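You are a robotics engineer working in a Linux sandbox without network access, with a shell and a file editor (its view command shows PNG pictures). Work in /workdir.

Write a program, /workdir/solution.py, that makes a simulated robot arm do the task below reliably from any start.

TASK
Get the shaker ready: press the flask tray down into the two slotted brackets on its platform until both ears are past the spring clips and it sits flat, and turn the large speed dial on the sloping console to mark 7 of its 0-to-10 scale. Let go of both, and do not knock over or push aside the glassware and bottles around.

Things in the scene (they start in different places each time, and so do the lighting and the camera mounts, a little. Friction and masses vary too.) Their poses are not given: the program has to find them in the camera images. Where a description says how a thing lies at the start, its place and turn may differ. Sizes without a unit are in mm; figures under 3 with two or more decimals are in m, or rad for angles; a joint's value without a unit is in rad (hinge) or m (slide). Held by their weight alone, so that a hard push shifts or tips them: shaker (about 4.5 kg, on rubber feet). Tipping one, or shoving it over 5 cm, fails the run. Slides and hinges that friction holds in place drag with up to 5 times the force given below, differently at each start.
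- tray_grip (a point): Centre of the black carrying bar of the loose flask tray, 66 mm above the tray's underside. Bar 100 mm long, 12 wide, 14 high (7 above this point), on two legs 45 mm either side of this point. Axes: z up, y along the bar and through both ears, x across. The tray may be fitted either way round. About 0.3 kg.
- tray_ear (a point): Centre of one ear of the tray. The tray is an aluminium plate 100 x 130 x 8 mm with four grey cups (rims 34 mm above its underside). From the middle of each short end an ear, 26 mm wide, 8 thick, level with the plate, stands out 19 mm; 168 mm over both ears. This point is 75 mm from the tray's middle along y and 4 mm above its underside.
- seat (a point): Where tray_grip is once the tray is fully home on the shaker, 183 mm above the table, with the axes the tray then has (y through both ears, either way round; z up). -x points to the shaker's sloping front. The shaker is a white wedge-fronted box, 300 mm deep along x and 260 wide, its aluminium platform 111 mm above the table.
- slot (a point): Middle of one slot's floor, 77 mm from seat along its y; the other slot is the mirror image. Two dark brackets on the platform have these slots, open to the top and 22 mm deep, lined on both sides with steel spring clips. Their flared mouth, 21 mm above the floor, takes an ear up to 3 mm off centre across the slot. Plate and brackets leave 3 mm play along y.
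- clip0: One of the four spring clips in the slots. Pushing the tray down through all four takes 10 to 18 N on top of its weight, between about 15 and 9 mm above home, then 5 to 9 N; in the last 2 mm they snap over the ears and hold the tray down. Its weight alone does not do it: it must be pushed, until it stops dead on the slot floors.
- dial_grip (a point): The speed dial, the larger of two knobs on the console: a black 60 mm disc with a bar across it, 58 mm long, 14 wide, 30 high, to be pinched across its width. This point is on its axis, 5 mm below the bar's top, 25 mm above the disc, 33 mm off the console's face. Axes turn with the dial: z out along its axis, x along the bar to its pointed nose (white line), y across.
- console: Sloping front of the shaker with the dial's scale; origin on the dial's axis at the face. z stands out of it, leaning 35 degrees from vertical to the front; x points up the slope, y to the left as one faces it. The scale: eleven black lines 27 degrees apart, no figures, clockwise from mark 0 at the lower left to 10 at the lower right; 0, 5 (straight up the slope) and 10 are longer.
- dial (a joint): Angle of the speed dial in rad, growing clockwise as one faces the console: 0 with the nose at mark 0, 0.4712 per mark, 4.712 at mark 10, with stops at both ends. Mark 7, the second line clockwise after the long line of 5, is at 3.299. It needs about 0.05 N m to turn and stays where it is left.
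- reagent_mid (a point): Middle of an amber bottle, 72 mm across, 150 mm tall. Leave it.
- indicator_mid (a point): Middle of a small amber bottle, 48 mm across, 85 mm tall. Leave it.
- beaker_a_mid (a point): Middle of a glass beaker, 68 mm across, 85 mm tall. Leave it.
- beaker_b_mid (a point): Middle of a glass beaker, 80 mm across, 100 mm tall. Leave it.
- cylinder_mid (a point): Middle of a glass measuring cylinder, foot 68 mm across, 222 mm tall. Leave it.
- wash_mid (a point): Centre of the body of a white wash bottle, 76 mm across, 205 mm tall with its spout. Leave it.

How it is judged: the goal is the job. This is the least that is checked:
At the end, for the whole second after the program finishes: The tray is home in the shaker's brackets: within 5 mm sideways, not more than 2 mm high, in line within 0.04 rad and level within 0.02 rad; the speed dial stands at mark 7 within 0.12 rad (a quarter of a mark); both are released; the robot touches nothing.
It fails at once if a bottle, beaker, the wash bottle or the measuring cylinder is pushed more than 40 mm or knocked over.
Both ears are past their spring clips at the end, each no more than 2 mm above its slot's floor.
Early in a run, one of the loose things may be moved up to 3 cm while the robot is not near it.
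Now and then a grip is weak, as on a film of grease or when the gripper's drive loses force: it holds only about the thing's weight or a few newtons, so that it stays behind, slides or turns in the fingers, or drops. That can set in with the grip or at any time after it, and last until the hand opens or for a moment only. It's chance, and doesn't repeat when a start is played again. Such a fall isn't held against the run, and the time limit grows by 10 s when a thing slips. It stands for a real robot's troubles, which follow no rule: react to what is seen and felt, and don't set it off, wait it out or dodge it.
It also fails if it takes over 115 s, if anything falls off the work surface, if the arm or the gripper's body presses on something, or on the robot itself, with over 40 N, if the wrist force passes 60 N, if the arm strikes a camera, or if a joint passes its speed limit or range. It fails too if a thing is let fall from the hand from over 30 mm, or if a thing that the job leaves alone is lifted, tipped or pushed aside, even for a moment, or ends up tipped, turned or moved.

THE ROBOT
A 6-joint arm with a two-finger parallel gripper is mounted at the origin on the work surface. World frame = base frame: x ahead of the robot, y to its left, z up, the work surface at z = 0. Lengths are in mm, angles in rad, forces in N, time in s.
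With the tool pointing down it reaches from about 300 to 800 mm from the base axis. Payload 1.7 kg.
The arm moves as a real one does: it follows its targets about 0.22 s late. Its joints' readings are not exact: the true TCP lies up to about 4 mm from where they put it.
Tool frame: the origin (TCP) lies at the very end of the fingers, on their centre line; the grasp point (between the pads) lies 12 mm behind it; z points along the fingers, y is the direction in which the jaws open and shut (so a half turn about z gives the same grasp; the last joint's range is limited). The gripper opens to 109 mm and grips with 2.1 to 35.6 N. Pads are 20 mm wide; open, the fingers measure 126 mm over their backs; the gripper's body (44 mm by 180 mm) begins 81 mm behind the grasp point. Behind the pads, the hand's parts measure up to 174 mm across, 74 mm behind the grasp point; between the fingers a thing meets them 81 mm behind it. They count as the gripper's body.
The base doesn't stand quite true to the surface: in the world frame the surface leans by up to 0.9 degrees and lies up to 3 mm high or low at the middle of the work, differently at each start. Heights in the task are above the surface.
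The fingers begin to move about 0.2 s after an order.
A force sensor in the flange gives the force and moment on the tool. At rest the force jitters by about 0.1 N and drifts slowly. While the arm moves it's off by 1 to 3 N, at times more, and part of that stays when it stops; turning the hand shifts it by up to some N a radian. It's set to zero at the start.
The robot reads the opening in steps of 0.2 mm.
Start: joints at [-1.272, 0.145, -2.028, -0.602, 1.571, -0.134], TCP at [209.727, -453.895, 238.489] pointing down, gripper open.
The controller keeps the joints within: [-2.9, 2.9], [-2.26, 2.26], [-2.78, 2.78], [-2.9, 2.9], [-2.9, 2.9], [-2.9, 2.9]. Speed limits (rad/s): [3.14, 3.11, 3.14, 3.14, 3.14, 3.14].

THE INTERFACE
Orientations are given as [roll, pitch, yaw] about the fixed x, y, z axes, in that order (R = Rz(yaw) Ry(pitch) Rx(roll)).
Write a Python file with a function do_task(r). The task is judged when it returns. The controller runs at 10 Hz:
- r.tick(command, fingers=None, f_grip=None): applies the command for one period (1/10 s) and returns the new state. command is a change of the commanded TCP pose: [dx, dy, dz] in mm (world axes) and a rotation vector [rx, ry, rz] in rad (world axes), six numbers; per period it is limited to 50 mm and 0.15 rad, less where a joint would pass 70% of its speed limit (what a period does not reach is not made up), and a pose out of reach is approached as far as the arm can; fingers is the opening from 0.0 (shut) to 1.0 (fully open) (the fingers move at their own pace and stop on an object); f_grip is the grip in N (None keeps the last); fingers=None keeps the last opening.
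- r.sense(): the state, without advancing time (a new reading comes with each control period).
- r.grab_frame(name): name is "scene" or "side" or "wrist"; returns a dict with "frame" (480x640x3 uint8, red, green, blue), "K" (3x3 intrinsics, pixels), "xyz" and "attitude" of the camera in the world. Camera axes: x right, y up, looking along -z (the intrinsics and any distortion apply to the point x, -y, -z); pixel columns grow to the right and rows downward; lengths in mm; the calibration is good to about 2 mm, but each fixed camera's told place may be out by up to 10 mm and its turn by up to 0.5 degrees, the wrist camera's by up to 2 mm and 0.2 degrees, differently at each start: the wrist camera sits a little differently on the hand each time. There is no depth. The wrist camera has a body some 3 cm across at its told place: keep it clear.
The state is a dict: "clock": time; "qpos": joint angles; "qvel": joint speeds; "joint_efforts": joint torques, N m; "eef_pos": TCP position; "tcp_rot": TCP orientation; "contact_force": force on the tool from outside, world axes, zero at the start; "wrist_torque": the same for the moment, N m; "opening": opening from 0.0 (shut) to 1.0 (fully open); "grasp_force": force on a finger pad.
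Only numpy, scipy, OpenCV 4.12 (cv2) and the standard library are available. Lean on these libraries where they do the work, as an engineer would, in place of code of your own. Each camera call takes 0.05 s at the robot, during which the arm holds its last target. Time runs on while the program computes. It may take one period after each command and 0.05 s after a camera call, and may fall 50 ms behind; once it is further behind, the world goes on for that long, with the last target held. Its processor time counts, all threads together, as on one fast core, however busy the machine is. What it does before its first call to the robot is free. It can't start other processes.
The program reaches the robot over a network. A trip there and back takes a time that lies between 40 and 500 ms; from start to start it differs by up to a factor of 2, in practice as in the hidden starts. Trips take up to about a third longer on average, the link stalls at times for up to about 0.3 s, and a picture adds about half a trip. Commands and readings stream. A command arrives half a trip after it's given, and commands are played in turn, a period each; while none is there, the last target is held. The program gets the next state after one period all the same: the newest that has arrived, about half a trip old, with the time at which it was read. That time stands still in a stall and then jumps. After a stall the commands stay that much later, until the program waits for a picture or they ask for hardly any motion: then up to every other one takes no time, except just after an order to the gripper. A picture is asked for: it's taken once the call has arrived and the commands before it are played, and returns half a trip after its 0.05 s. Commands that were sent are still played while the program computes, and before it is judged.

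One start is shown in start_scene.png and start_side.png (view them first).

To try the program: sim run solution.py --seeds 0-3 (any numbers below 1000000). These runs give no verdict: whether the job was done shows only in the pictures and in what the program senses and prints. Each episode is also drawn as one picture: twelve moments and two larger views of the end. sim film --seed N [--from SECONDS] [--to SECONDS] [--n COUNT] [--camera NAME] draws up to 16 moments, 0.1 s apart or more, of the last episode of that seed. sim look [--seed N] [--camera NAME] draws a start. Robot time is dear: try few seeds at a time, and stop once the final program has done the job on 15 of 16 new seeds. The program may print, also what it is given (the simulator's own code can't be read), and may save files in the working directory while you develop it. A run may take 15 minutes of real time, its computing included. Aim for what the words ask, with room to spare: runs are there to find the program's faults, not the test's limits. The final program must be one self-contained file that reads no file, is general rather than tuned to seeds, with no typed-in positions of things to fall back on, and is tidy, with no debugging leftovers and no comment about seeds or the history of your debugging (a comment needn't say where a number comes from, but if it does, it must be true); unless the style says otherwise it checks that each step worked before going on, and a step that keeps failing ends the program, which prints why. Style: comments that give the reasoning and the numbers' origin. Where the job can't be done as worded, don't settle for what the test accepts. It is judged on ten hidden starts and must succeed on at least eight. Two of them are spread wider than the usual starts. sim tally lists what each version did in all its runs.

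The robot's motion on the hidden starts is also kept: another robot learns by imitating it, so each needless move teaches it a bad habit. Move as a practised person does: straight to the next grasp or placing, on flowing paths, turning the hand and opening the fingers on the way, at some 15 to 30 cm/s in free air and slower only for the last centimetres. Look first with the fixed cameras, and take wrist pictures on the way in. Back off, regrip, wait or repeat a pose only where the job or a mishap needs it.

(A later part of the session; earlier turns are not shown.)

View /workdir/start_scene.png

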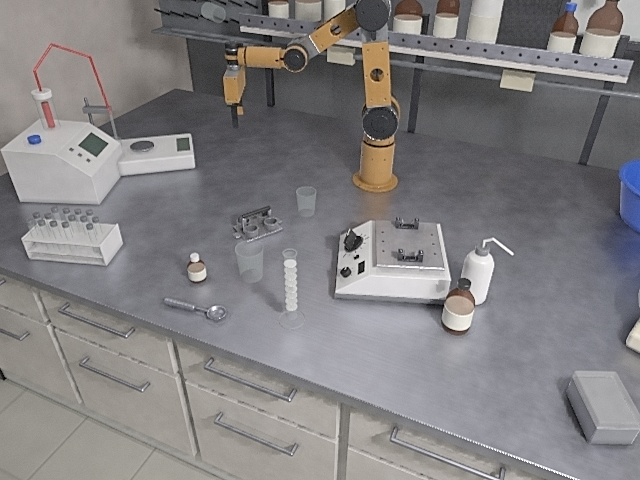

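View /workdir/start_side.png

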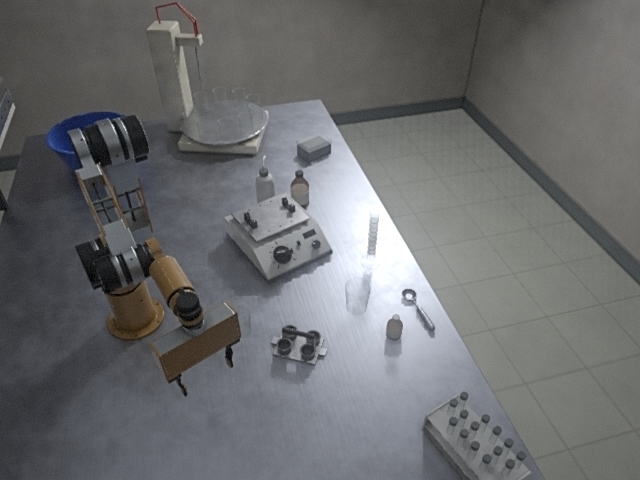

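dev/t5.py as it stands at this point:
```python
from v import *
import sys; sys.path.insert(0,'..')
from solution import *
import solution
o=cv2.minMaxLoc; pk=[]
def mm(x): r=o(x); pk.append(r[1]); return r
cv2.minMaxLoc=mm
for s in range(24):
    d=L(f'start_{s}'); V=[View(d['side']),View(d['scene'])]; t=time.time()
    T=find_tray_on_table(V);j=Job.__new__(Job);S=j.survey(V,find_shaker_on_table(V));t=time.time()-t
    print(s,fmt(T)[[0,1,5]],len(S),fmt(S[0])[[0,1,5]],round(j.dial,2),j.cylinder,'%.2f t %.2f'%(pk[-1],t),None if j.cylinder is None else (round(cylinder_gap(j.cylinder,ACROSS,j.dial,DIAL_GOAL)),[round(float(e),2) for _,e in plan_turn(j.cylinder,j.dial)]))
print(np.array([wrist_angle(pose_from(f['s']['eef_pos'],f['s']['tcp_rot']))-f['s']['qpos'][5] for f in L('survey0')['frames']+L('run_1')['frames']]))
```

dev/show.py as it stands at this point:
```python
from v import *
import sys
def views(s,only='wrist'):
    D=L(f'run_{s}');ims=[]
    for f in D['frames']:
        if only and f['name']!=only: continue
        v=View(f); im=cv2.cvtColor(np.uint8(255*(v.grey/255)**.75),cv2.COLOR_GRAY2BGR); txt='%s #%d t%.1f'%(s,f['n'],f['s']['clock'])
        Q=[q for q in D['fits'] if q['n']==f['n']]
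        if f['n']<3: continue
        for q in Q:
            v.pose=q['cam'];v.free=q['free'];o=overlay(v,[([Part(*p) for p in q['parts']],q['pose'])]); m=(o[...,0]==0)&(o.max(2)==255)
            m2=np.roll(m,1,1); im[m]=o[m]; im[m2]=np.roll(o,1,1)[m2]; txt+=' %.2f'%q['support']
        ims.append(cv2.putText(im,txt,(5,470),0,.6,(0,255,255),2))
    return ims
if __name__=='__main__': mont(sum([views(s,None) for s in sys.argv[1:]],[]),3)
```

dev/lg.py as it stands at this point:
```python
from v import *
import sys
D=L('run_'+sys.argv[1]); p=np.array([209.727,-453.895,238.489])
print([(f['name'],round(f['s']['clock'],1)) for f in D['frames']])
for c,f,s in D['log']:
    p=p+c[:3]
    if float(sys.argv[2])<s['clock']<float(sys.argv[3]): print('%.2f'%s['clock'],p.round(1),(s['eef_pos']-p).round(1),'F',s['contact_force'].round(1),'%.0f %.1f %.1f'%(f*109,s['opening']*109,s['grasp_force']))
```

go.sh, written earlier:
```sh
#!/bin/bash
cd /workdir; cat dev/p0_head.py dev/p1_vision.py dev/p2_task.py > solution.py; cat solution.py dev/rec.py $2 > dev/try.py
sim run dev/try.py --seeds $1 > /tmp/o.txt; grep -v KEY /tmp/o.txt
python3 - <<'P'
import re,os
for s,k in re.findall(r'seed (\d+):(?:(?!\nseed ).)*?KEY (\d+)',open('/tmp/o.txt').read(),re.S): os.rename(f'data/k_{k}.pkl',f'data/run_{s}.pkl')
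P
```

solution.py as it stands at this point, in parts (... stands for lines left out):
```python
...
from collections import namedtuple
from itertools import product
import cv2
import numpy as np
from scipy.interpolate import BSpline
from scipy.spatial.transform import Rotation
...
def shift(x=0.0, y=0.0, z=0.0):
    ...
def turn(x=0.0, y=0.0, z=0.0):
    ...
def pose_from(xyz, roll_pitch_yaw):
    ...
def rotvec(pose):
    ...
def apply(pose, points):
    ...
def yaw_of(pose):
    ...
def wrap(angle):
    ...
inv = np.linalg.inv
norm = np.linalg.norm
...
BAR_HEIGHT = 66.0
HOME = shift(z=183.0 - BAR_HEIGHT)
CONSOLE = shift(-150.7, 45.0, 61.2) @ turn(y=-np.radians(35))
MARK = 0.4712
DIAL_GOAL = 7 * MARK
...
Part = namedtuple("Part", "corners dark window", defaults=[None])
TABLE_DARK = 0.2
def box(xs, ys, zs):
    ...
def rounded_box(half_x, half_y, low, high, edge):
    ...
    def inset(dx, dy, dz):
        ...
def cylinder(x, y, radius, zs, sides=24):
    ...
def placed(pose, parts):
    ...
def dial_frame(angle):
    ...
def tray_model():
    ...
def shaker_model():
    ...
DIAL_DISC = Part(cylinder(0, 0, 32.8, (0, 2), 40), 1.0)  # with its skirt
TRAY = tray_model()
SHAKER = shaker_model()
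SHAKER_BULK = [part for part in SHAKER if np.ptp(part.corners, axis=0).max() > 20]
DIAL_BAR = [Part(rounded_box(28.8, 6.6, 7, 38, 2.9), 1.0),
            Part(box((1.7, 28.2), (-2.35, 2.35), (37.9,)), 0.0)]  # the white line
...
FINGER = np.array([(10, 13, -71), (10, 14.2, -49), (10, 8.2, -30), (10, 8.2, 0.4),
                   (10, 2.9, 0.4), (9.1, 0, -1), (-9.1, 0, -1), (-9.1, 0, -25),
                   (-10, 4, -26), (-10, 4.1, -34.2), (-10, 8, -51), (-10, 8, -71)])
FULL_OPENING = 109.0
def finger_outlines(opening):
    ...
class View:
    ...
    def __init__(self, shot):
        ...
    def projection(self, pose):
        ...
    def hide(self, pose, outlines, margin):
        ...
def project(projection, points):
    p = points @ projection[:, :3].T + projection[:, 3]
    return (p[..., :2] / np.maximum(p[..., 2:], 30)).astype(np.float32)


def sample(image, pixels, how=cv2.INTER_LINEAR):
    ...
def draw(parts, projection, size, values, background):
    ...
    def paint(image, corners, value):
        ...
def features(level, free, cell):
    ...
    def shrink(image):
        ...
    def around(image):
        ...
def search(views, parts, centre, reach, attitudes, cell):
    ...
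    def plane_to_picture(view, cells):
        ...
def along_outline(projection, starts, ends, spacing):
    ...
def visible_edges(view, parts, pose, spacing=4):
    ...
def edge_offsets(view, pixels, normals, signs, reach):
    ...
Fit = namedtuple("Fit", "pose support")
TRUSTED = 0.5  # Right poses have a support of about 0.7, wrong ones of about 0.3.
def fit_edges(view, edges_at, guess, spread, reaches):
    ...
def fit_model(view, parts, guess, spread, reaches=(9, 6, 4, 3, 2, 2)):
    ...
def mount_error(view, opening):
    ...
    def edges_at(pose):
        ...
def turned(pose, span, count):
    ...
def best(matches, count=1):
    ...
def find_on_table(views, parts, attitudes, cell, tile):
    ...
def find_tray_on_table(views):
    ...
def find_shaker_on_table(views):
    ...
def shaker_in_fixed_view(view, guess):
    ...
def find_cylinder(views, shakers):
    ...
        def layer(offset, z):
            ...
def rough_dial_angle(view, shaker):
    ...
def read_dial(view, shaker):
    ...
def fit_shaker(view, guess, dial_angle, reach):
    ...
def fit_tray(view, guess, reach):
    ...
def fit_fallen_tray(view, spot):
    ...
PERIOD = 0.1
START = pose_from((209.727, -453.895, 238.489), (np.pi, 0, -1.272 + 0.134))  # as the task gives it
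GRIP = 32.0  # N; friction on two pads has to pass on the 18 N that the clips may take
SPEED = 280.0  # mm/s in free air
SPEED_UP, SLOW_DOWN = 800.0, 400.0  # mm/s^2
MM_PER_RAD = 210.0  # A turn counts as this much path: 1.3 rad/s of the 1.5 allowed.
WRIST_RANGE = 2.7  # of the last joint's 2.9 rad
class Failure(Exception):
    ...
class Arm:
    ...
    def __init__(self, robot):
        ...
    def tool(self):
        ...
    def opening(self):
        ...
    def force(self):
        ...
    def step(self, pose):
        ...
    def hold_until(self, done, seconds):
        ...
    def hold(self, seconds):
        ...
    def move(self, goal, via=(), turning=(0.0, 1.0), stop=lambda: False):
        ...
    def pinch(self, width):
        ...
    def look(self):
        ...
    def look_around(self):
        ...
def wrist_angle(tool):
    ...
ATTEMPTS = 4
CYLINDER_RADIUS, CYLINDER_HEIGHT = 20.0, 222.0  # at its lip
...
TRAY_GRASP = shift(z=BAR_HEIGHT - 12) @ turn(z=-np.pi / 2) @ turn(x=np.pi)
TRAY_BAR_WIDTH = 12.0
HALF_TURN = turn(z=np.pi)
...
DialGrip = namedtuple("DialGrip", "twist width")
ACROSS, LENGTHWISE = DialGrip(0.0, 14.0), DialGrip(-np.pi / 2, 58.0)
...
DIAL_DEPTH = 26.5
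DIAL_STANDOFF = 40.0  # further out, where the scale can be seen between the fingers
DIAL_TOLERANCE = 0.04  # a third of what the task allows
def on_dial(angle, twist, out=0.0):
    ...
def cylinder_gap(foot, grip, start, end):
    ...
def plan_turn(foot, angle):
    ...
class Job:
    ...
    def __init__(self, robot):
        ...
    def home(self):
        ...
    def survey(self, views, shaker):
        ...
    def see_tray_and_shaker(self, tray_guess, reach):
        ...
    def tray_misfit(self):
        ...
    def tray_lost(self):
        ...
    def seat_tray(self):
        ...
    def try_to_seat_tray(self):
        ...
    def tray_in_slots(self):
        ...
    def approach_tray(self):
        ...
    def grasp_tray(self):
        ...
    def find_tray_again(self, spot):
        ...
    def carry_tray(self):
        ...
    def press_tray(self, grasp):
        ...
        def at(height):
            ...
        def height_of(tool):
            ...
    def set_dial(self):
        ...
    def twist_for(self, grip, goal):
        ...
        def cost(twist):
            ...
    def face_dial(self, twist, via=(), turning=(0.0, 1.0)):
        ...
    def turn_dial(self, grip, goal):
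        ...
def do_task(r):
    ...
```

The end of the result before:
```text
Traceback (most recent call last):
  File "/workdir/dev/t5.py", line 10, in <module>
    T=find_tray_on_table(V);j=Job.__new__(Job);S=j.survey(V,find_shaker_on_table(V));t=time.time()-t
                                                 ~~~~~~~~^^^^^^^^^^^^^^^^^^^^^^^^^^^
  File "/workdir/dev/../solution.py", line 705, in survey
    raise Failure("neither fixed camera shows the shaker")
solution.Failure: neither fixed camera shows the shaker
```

```bash
cd /workdir/dev; sed -i 's/np.maximum(p\[..., 2:\], 30)/np.maximum(p[..., 2:], 0.01)/' p1_vision.py; cat p0_head.py p1_vision.py p2_task.py > ../solution.py; python3 t5.py
```

```text
0 [ 521.2   -297.5      0.524] 2 [559.1  136.3    1.41] 1.4 None 0.38 t 1.10 None
1 [ 615.    -265.       0.212] 2 [591.5   227.8     2.044] 0.74 [-264.  -72.    0.] 0.87 t 1.00 (4, [1.67, 3.3])
2 [ 585.    -250.       1.359] 2 [581.3   147.4     1.466] 1.01 None 0.34 t 0.92 None
3 [ 461.2   -240.      -0.262] 2 [548.6   229.2     1.811] 0.29 [-234. -201.    0.] 0.80 t 1.01 (133, [3.3])
4 [ 435.    -246.2      0.574] 2 [622.3   145.7     1.455] 1.13 None 0.40 t 1.06 None
5 [ 560.    -340.      -0.262] 2 [475.5   193.4     1.597] 0.17 None 0.37 t 1.05 None
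6 [ 501.2   -205.      -0.835] 2 [479.6   275.7     1.654] 1.61 [-261. -315.    0.] 0.97 t 1.03 (247, [3.3])
7 [ 556.2   -275.      -0.212] 2 [584.6   145.7     1.565] 0.62 None 0.42 t 1.02 None
8 [ 415.    -220.      -0.624] 2 [621.2   131.2     1.947] 1.55 None 0.35 t 1.04 None
9 [ 537.5   -250.      -0.424] 2 [416.5  285.3    1.94] 1.25 [-339. -237.    0.] 0.96 t 1.01 (179, [3.3])
10 [ 573.8   -223.8      0.624] 2 [565.8   158.2     1.505] 0.95 None 0.41 t 1.06 None
11 [ 456.2   -430.       0.997] 2 [512.7   298.5     1.423] 0.32 [-252. -279.    0.] 0.99 t 0.98 (211, [3.3])
12 [ 525.    -318.8      0.947] 2 [561.7   271.5     1.538] 0.71 [-189. -255.    0.] 0.99 t 0.91 (189, [3.3])
13 [ 563.8   -395.      -0.524] 2 [506.8   179.8     1.575] 0.29 [-183. -282.    0.] 0.83 t 1.03 (217, [3.3])
14 [ 590.    -363.8     -0.524] 2 [437.5   242.3     2.014] 1.25 [-312. -243.    0.] 1.00 t 0.99 (179, [3.3])
15 [ 490.    -308.8      0.835] 2 [556.5   184.8     1.424] 1.04 None 0.51 t 1.09 None
16 [ 598.8   -245.       0.312] 2 [568.9    69.      1.648] 1.13 None 0.45 t 1.10 None
17 [ 555.    -332.5     -0.262] 2 [542.9    67.1     1.659] 0.44 None 0.47 t 1.07 None
18 [ 470.    -313.8     -0.474] 2 [579.3   171.      1.459] 1.55 None 0.45 t 1.06 None
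19 [ 626.2   -296.2      1.721] 2 [536.5   129.6     1.447] 0.62 None 0.44 t 0.99 None
20 [ 491.2   -428.8      0.574] 2 [557.8    84.8     1.778] 0.71 None 0.30 t 1.12 None
21 [ 495.    -230.       0.474] 2 [559.9   175.3     1.451] 1.22 None 0.38 t 1.10 None
22 [ 596.2   -285.      -0.735] 2 [552.3   221.4     1.852] 0.86 [-183. -195.    0.] 0.94 t 1.05 (130, [3.3])
23 [ 533.8   -301.2     -0.474] 2 [498.2   323.8     1.487] 1.22 None 0.46 t 1.15 None
[ 0.021  0.012  0.012  0.018  0.024  0.023  0.023  0.021  0.036  0.023  0.027  0.034  0.02   0.017  0.034  0.034  0.034  0.002  0.004  0.004  0.003 -0.021 -0.021]
```

```bash
cd /workdir/dev; ./go.sh 1,2,8; python3 show.py 2 8; python3 lg.py 2 9 16
```

View /workdir/pics/a.png

```text
seed 1: ran (28.81 s, 1.13 s of it while the program computed)
  peaks (forces smoothed over 0.04 s; joint_speed as a share of its limit): {'wrist_N': 26.06, 'joint_speed': 0.41}
  printed:
    Tray home: 1.1 mm sideways, -0.5 mm high, turned 0.000 rad.
    Dial at mark 7.08.
seed 2: ran (24.37 s, 0.94 s of it while the program computed)
  peaks (forces smoothed over 0.04 s; joint_speed as a share of its limit): {'wrist_N': 51.26, 'joint_speed': 0.4}
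  printed:
    Tray: the fingers slid on its bar
    Tray home: 0.9 mm sideways, -0.3 mm high, turned 0.003 rad.
    Dial at mark 6.92.
seed 8: ran (22.69 s, 1.01 s of it while the program computed)
  peaks (forces smoothed over 0.04 s; joint_speed as a share of its limit): {'wrist_N': 33.24, 'joint_speed': 0.39}
  printed:
    Tray home: 0.6 mm sideways, -0.9 mm high, turned 0.001 rad.
    Dial at mark 6.97.
seed 1 drawn, picture: /workdir/pics/film_31_1.png
seed 2 drawn, picture: /workdir/pics/film_31_2.png
seed 8 drawn, picture: /workdir/pics/film_31_8.png
3 run
[('wrist', 0.3), ('side', 0.6), ('scene', 0.9), ('wrist', 4.3), ('wrist', 9.1), ('wrist', 13.0), ('wrist', 15.7), ('wrist', 18.0), ('wrist', 23.0)]
9.26 [578.9 149.  218.1] [-1.  -3.4  2.9] F [ 0.1  0.4 -3.9] 0 11.8 32.0
9.36 [581.4 154.9 210.4] [-3.5 -8.9 10.5] F [ 0.2  0.3 -3.3] 0 11.8 32.0
9.40 [583.  158.4 202.6] [ -5.  -12.4  18.3] F [-0.2  0.5 -3.4] 0 11.8 32.0
9.55 [583.4 159.4 197.3] [ -5.9 -12.3  22. ] F [-0.3  0.6 -3. ] 0 11.8 32.0
9.62 [583.4 159.5 195.3] [ -5.7 -11.3  22.7] F [-0.9  0.7 -3.4] 0 11.8 32.0
9.76 [583.4 159.5 193.7] [-0.8 -6.2 20.9] F [-0.4  0.8 -2.6] 0 11.8 32.0
9.84 [583.4 159.5 192.1] [-0.4 -3.4 15.9] F [ 0.   0.7 -3.2] 0 11.8 32.0
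9.93 [583.4 159.5 190.5] [-0.8 -1.5 10.6] F [-0.4  0.6 -3.7] 0 11.8 32.0
10.06 [583.4 159.6 188.9] [-0.3 -0.5  8.1] F [-0.   1.1 -2.7] 0 11.8 32.0
10.15 [583.4 159.6 187.3] [ 0.1 -0.3  8.3] F [-0.1  0.6 -3.6] 0 11.8 32.0
10.26 [583.4 159.6 185.7] [ 0.2 -0.2  8.2] F [-0.2  0.4 -3.3] 0 11.8 32.0
10.34 [583.4 159.6 184.1] [ 0.1 -0.1  8.3] F [-0.1  1.3 -2.8] 0 11.8 32.0
10.40 [583.4 159.6 182.5] [ 0.1 -0.1  8.9] F [-0.5  1.  -2.9] 0 11.8 32.0
10.57 [583.4 159.6 180.9] [ 0.1 -0.1  7.6] F [-0.2  0.7 -3.3] 0 11.8 32.0
10.62 [583.4 159.6 179.3] [ 0.1 -0.1  8.3] F [ 0.4  0.6 -2.6] 0 11.8 32.0
10.73 [583.4 159.6 177.7] [ 0.2 -0.2  8.3] F [ 0.4  0.6 -2. ] 0 11.8 32.0
10.86 [583.4 159.6 176.1] [ 0.8 -0.2  8.7] F [-1.1 -0.   2. ] 0 11.8 32.0
10.94 [583.4 159.7 174.5] [ 1.  -0.1  9.4] F [-0.5 -0.7  2.9] 0 11.8 32.0
11.03 [583.4 159.7 172.9] [ 1.2 -0.1  9.8] F [-0.3 -1.1  5.1] 0 11.8 32.0
11.17 [583.4 159.7 171.3] [-0.2 -0.3  7.2] F [ 0.4  1.2 -0.8] 0 11.8 32.0
11.27 [582.7 159.5 169.7] [ 0.4 -0.1  6.7] F [ 0.1  1.1 -0.2] 0 11.8 32.0
11.36 [581.9 159.3 168.1] [1.3 0.1 7. ] F [-0.7  0.3 -0.5] 0 11.8 32.0
11.45 [581.1 159.1 166.5] [1.7 0.5 7. ] F [ 0.8 -0.6 -1.1] 0 11.8 32.0
11.56 [580.4 158.9 164.9] [3.2 0.8 7.7] F [ 0.4 -0.3  0.3] 0 11.8 32.0
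11.66 [580.1 158.8 164.3] [3.3 0.8 7. ] F [ 1.6  0.1 -3.7] 0 11.8 32.0
11.75 [579.8 158.7 163.7] [3.6 0.8 7.2] F [-1.6 -1.8  8.1] 0 11.8 32.0
11.87 [579.5 158.6 163.1] [4.  0.9 7.4] F [ 0.7 -1.7  8.7] 0 11.8 32.0
11.96 [579.2 158.6 162.5] [3.9 0.9 7. ] F [ 1.  -1.3  8.9] 0 11.8 32.0
12.05 [578.9 158.5 161.9] [3.8 1.  6.6] F [ 1.6 -1.   8.3] 0 11.8 32.0
12.15 [578.6 158.4 161.3] [3.7 1.  6.4] F [1.2 0.4 8.1] 0 11.8 32.0
12.25 [578.3 158.3 160.7] [3.7 1.1 6.4] F [1.5 0.3 8. ] 0 11.8 32.0
12.33 [583.4 159.7 171.3] [-1.7 -0.2 -4.7] F [1.8 0.3 8.1] 45 11.8 32.0
12.45 [583.4 159.7 171.3] [-2.  -0.2 -5.4] F [1.4 0.8 8.3] 45 11.8 32.0
12.56 [583.4 159.7 171.3] [-2.3 -0.2 -6.1] F [1.3 1.2 8.3] 45 11.8 32.0
13.14 [582.7 159.5 170.8] [ 0.3  0.4 -0.9] F [-0.4  0.8 -0. ] 45 44.9 0.0
13.25 [582.3 159.4 170. ] [0.9 0.5 0.6] F [-0.8  1.2  0.3] 45 45.1 0.0
13.38 [582.3 159.4 170. ] [0.9 0.5 0.8] F [-0.2  0.8 -0.3] 0 45.1 0.0
13.44 [582.3 159.4 170. ] [0.5 0.6 0.7] F [-0.5  0.7 -0.3] 0 45.1 0.0
13.53 [582.3 159.4 170. ] [0.4 1.1 0.8] F [-0.4  1.1  0. ] 0 45.1 0.0
13.67 [582.3 159.4 170. ] [-0.1  1.6  0.6] F [ 0.9  1.2 -0.4] 0 45.1 0.0
13.72 [582.3 159.4 170. ] [-0.2  1.6  0.6] F [ 0.7  1.  -0.6] 0 44.4 0.0
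13.88 [582.3 159.4 170. ] [-0.1  0.7  0.5] F [ 0.5  1.1 -0.6] 0 24.1 0.0
13.97 [582.3 159.4 170. ] [-0.   0.3  0.5] F [-0.9 -0.3  1. ] 0 11.8 32.0
14.01 [582.8 159.4 170. ] [-0.6  0.2  0.4] F [-2.   0.2  1. ] 0 11.8 32.0
14.18 [583.2 159.4 170. ] [-1.   0.1  0.4] F [-1.9  0.9  1.3] 0 11.8 32.0
14.25 [582.5 159.2 168.4] [-0.2  0.3  2. ] F [-1.5  0.9  1.2] 0 11.8 32.0
14.32 [581.7 159.  166.8] [0.6 0.5 3.6] F [-2.   1.1  0.8] 0 11.8 32.0
14.47 [580.9 158.8 165.2] [1.4 0.7 5.3] F [-2.1  1.2 -1.1] 0 11.8 32.0
14.53 [580.2 158.6 163.6] [2.2 0.9 6.9] F [-2.1  1.2 -1.8] 0 11.8 32.0
14.65 [579.9 158.5 163. ] [2.5 0.8 7.4] F [-2.8  1.6  4. ] 0 11.8 32.0
14.74 [579.6 158.4 162.4] [3.7 0.8 8. ] F [-3.1  1.2  2.5] 0 11.8 32.0
14.86 [579.3 158.3 161.8] [4.9 0.9 8.6] F [-6.   0.1 12.3] 0 11.8 32.0
14.97 [579.  158.3 161.2] [5.4 0.9 9.1] F [-6.5 -0.1 16.2] 0 11.8 32.0
15.07 [578.7 158.2 160.6] [5.8 1.  9.7] F [-7.1  0.1 18.6] 0 11.8 32.0
15.14 [583.5 159.4 170.5] [ 1.1 -0.2 -0.2] F [-7.5 -0.  20.2] 45 11.8 32.0
15.27 [583.5 159.4 170.5] [ 1.2 -0.2 -0.3] F [-8.2 -0.6 22.3] 45 11.8 32.0
15.37 [583.5 159.4 170.5] [ 1.3 -0.2 -0.3] F [-8.6 -0.  24.4] 45 11.8 32.0
15.90 [583.4 159.3 175.5] [-0.  -0.3 -6.2] F [-0.2  1.9 -0.2] 45 44.9 0.0
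```

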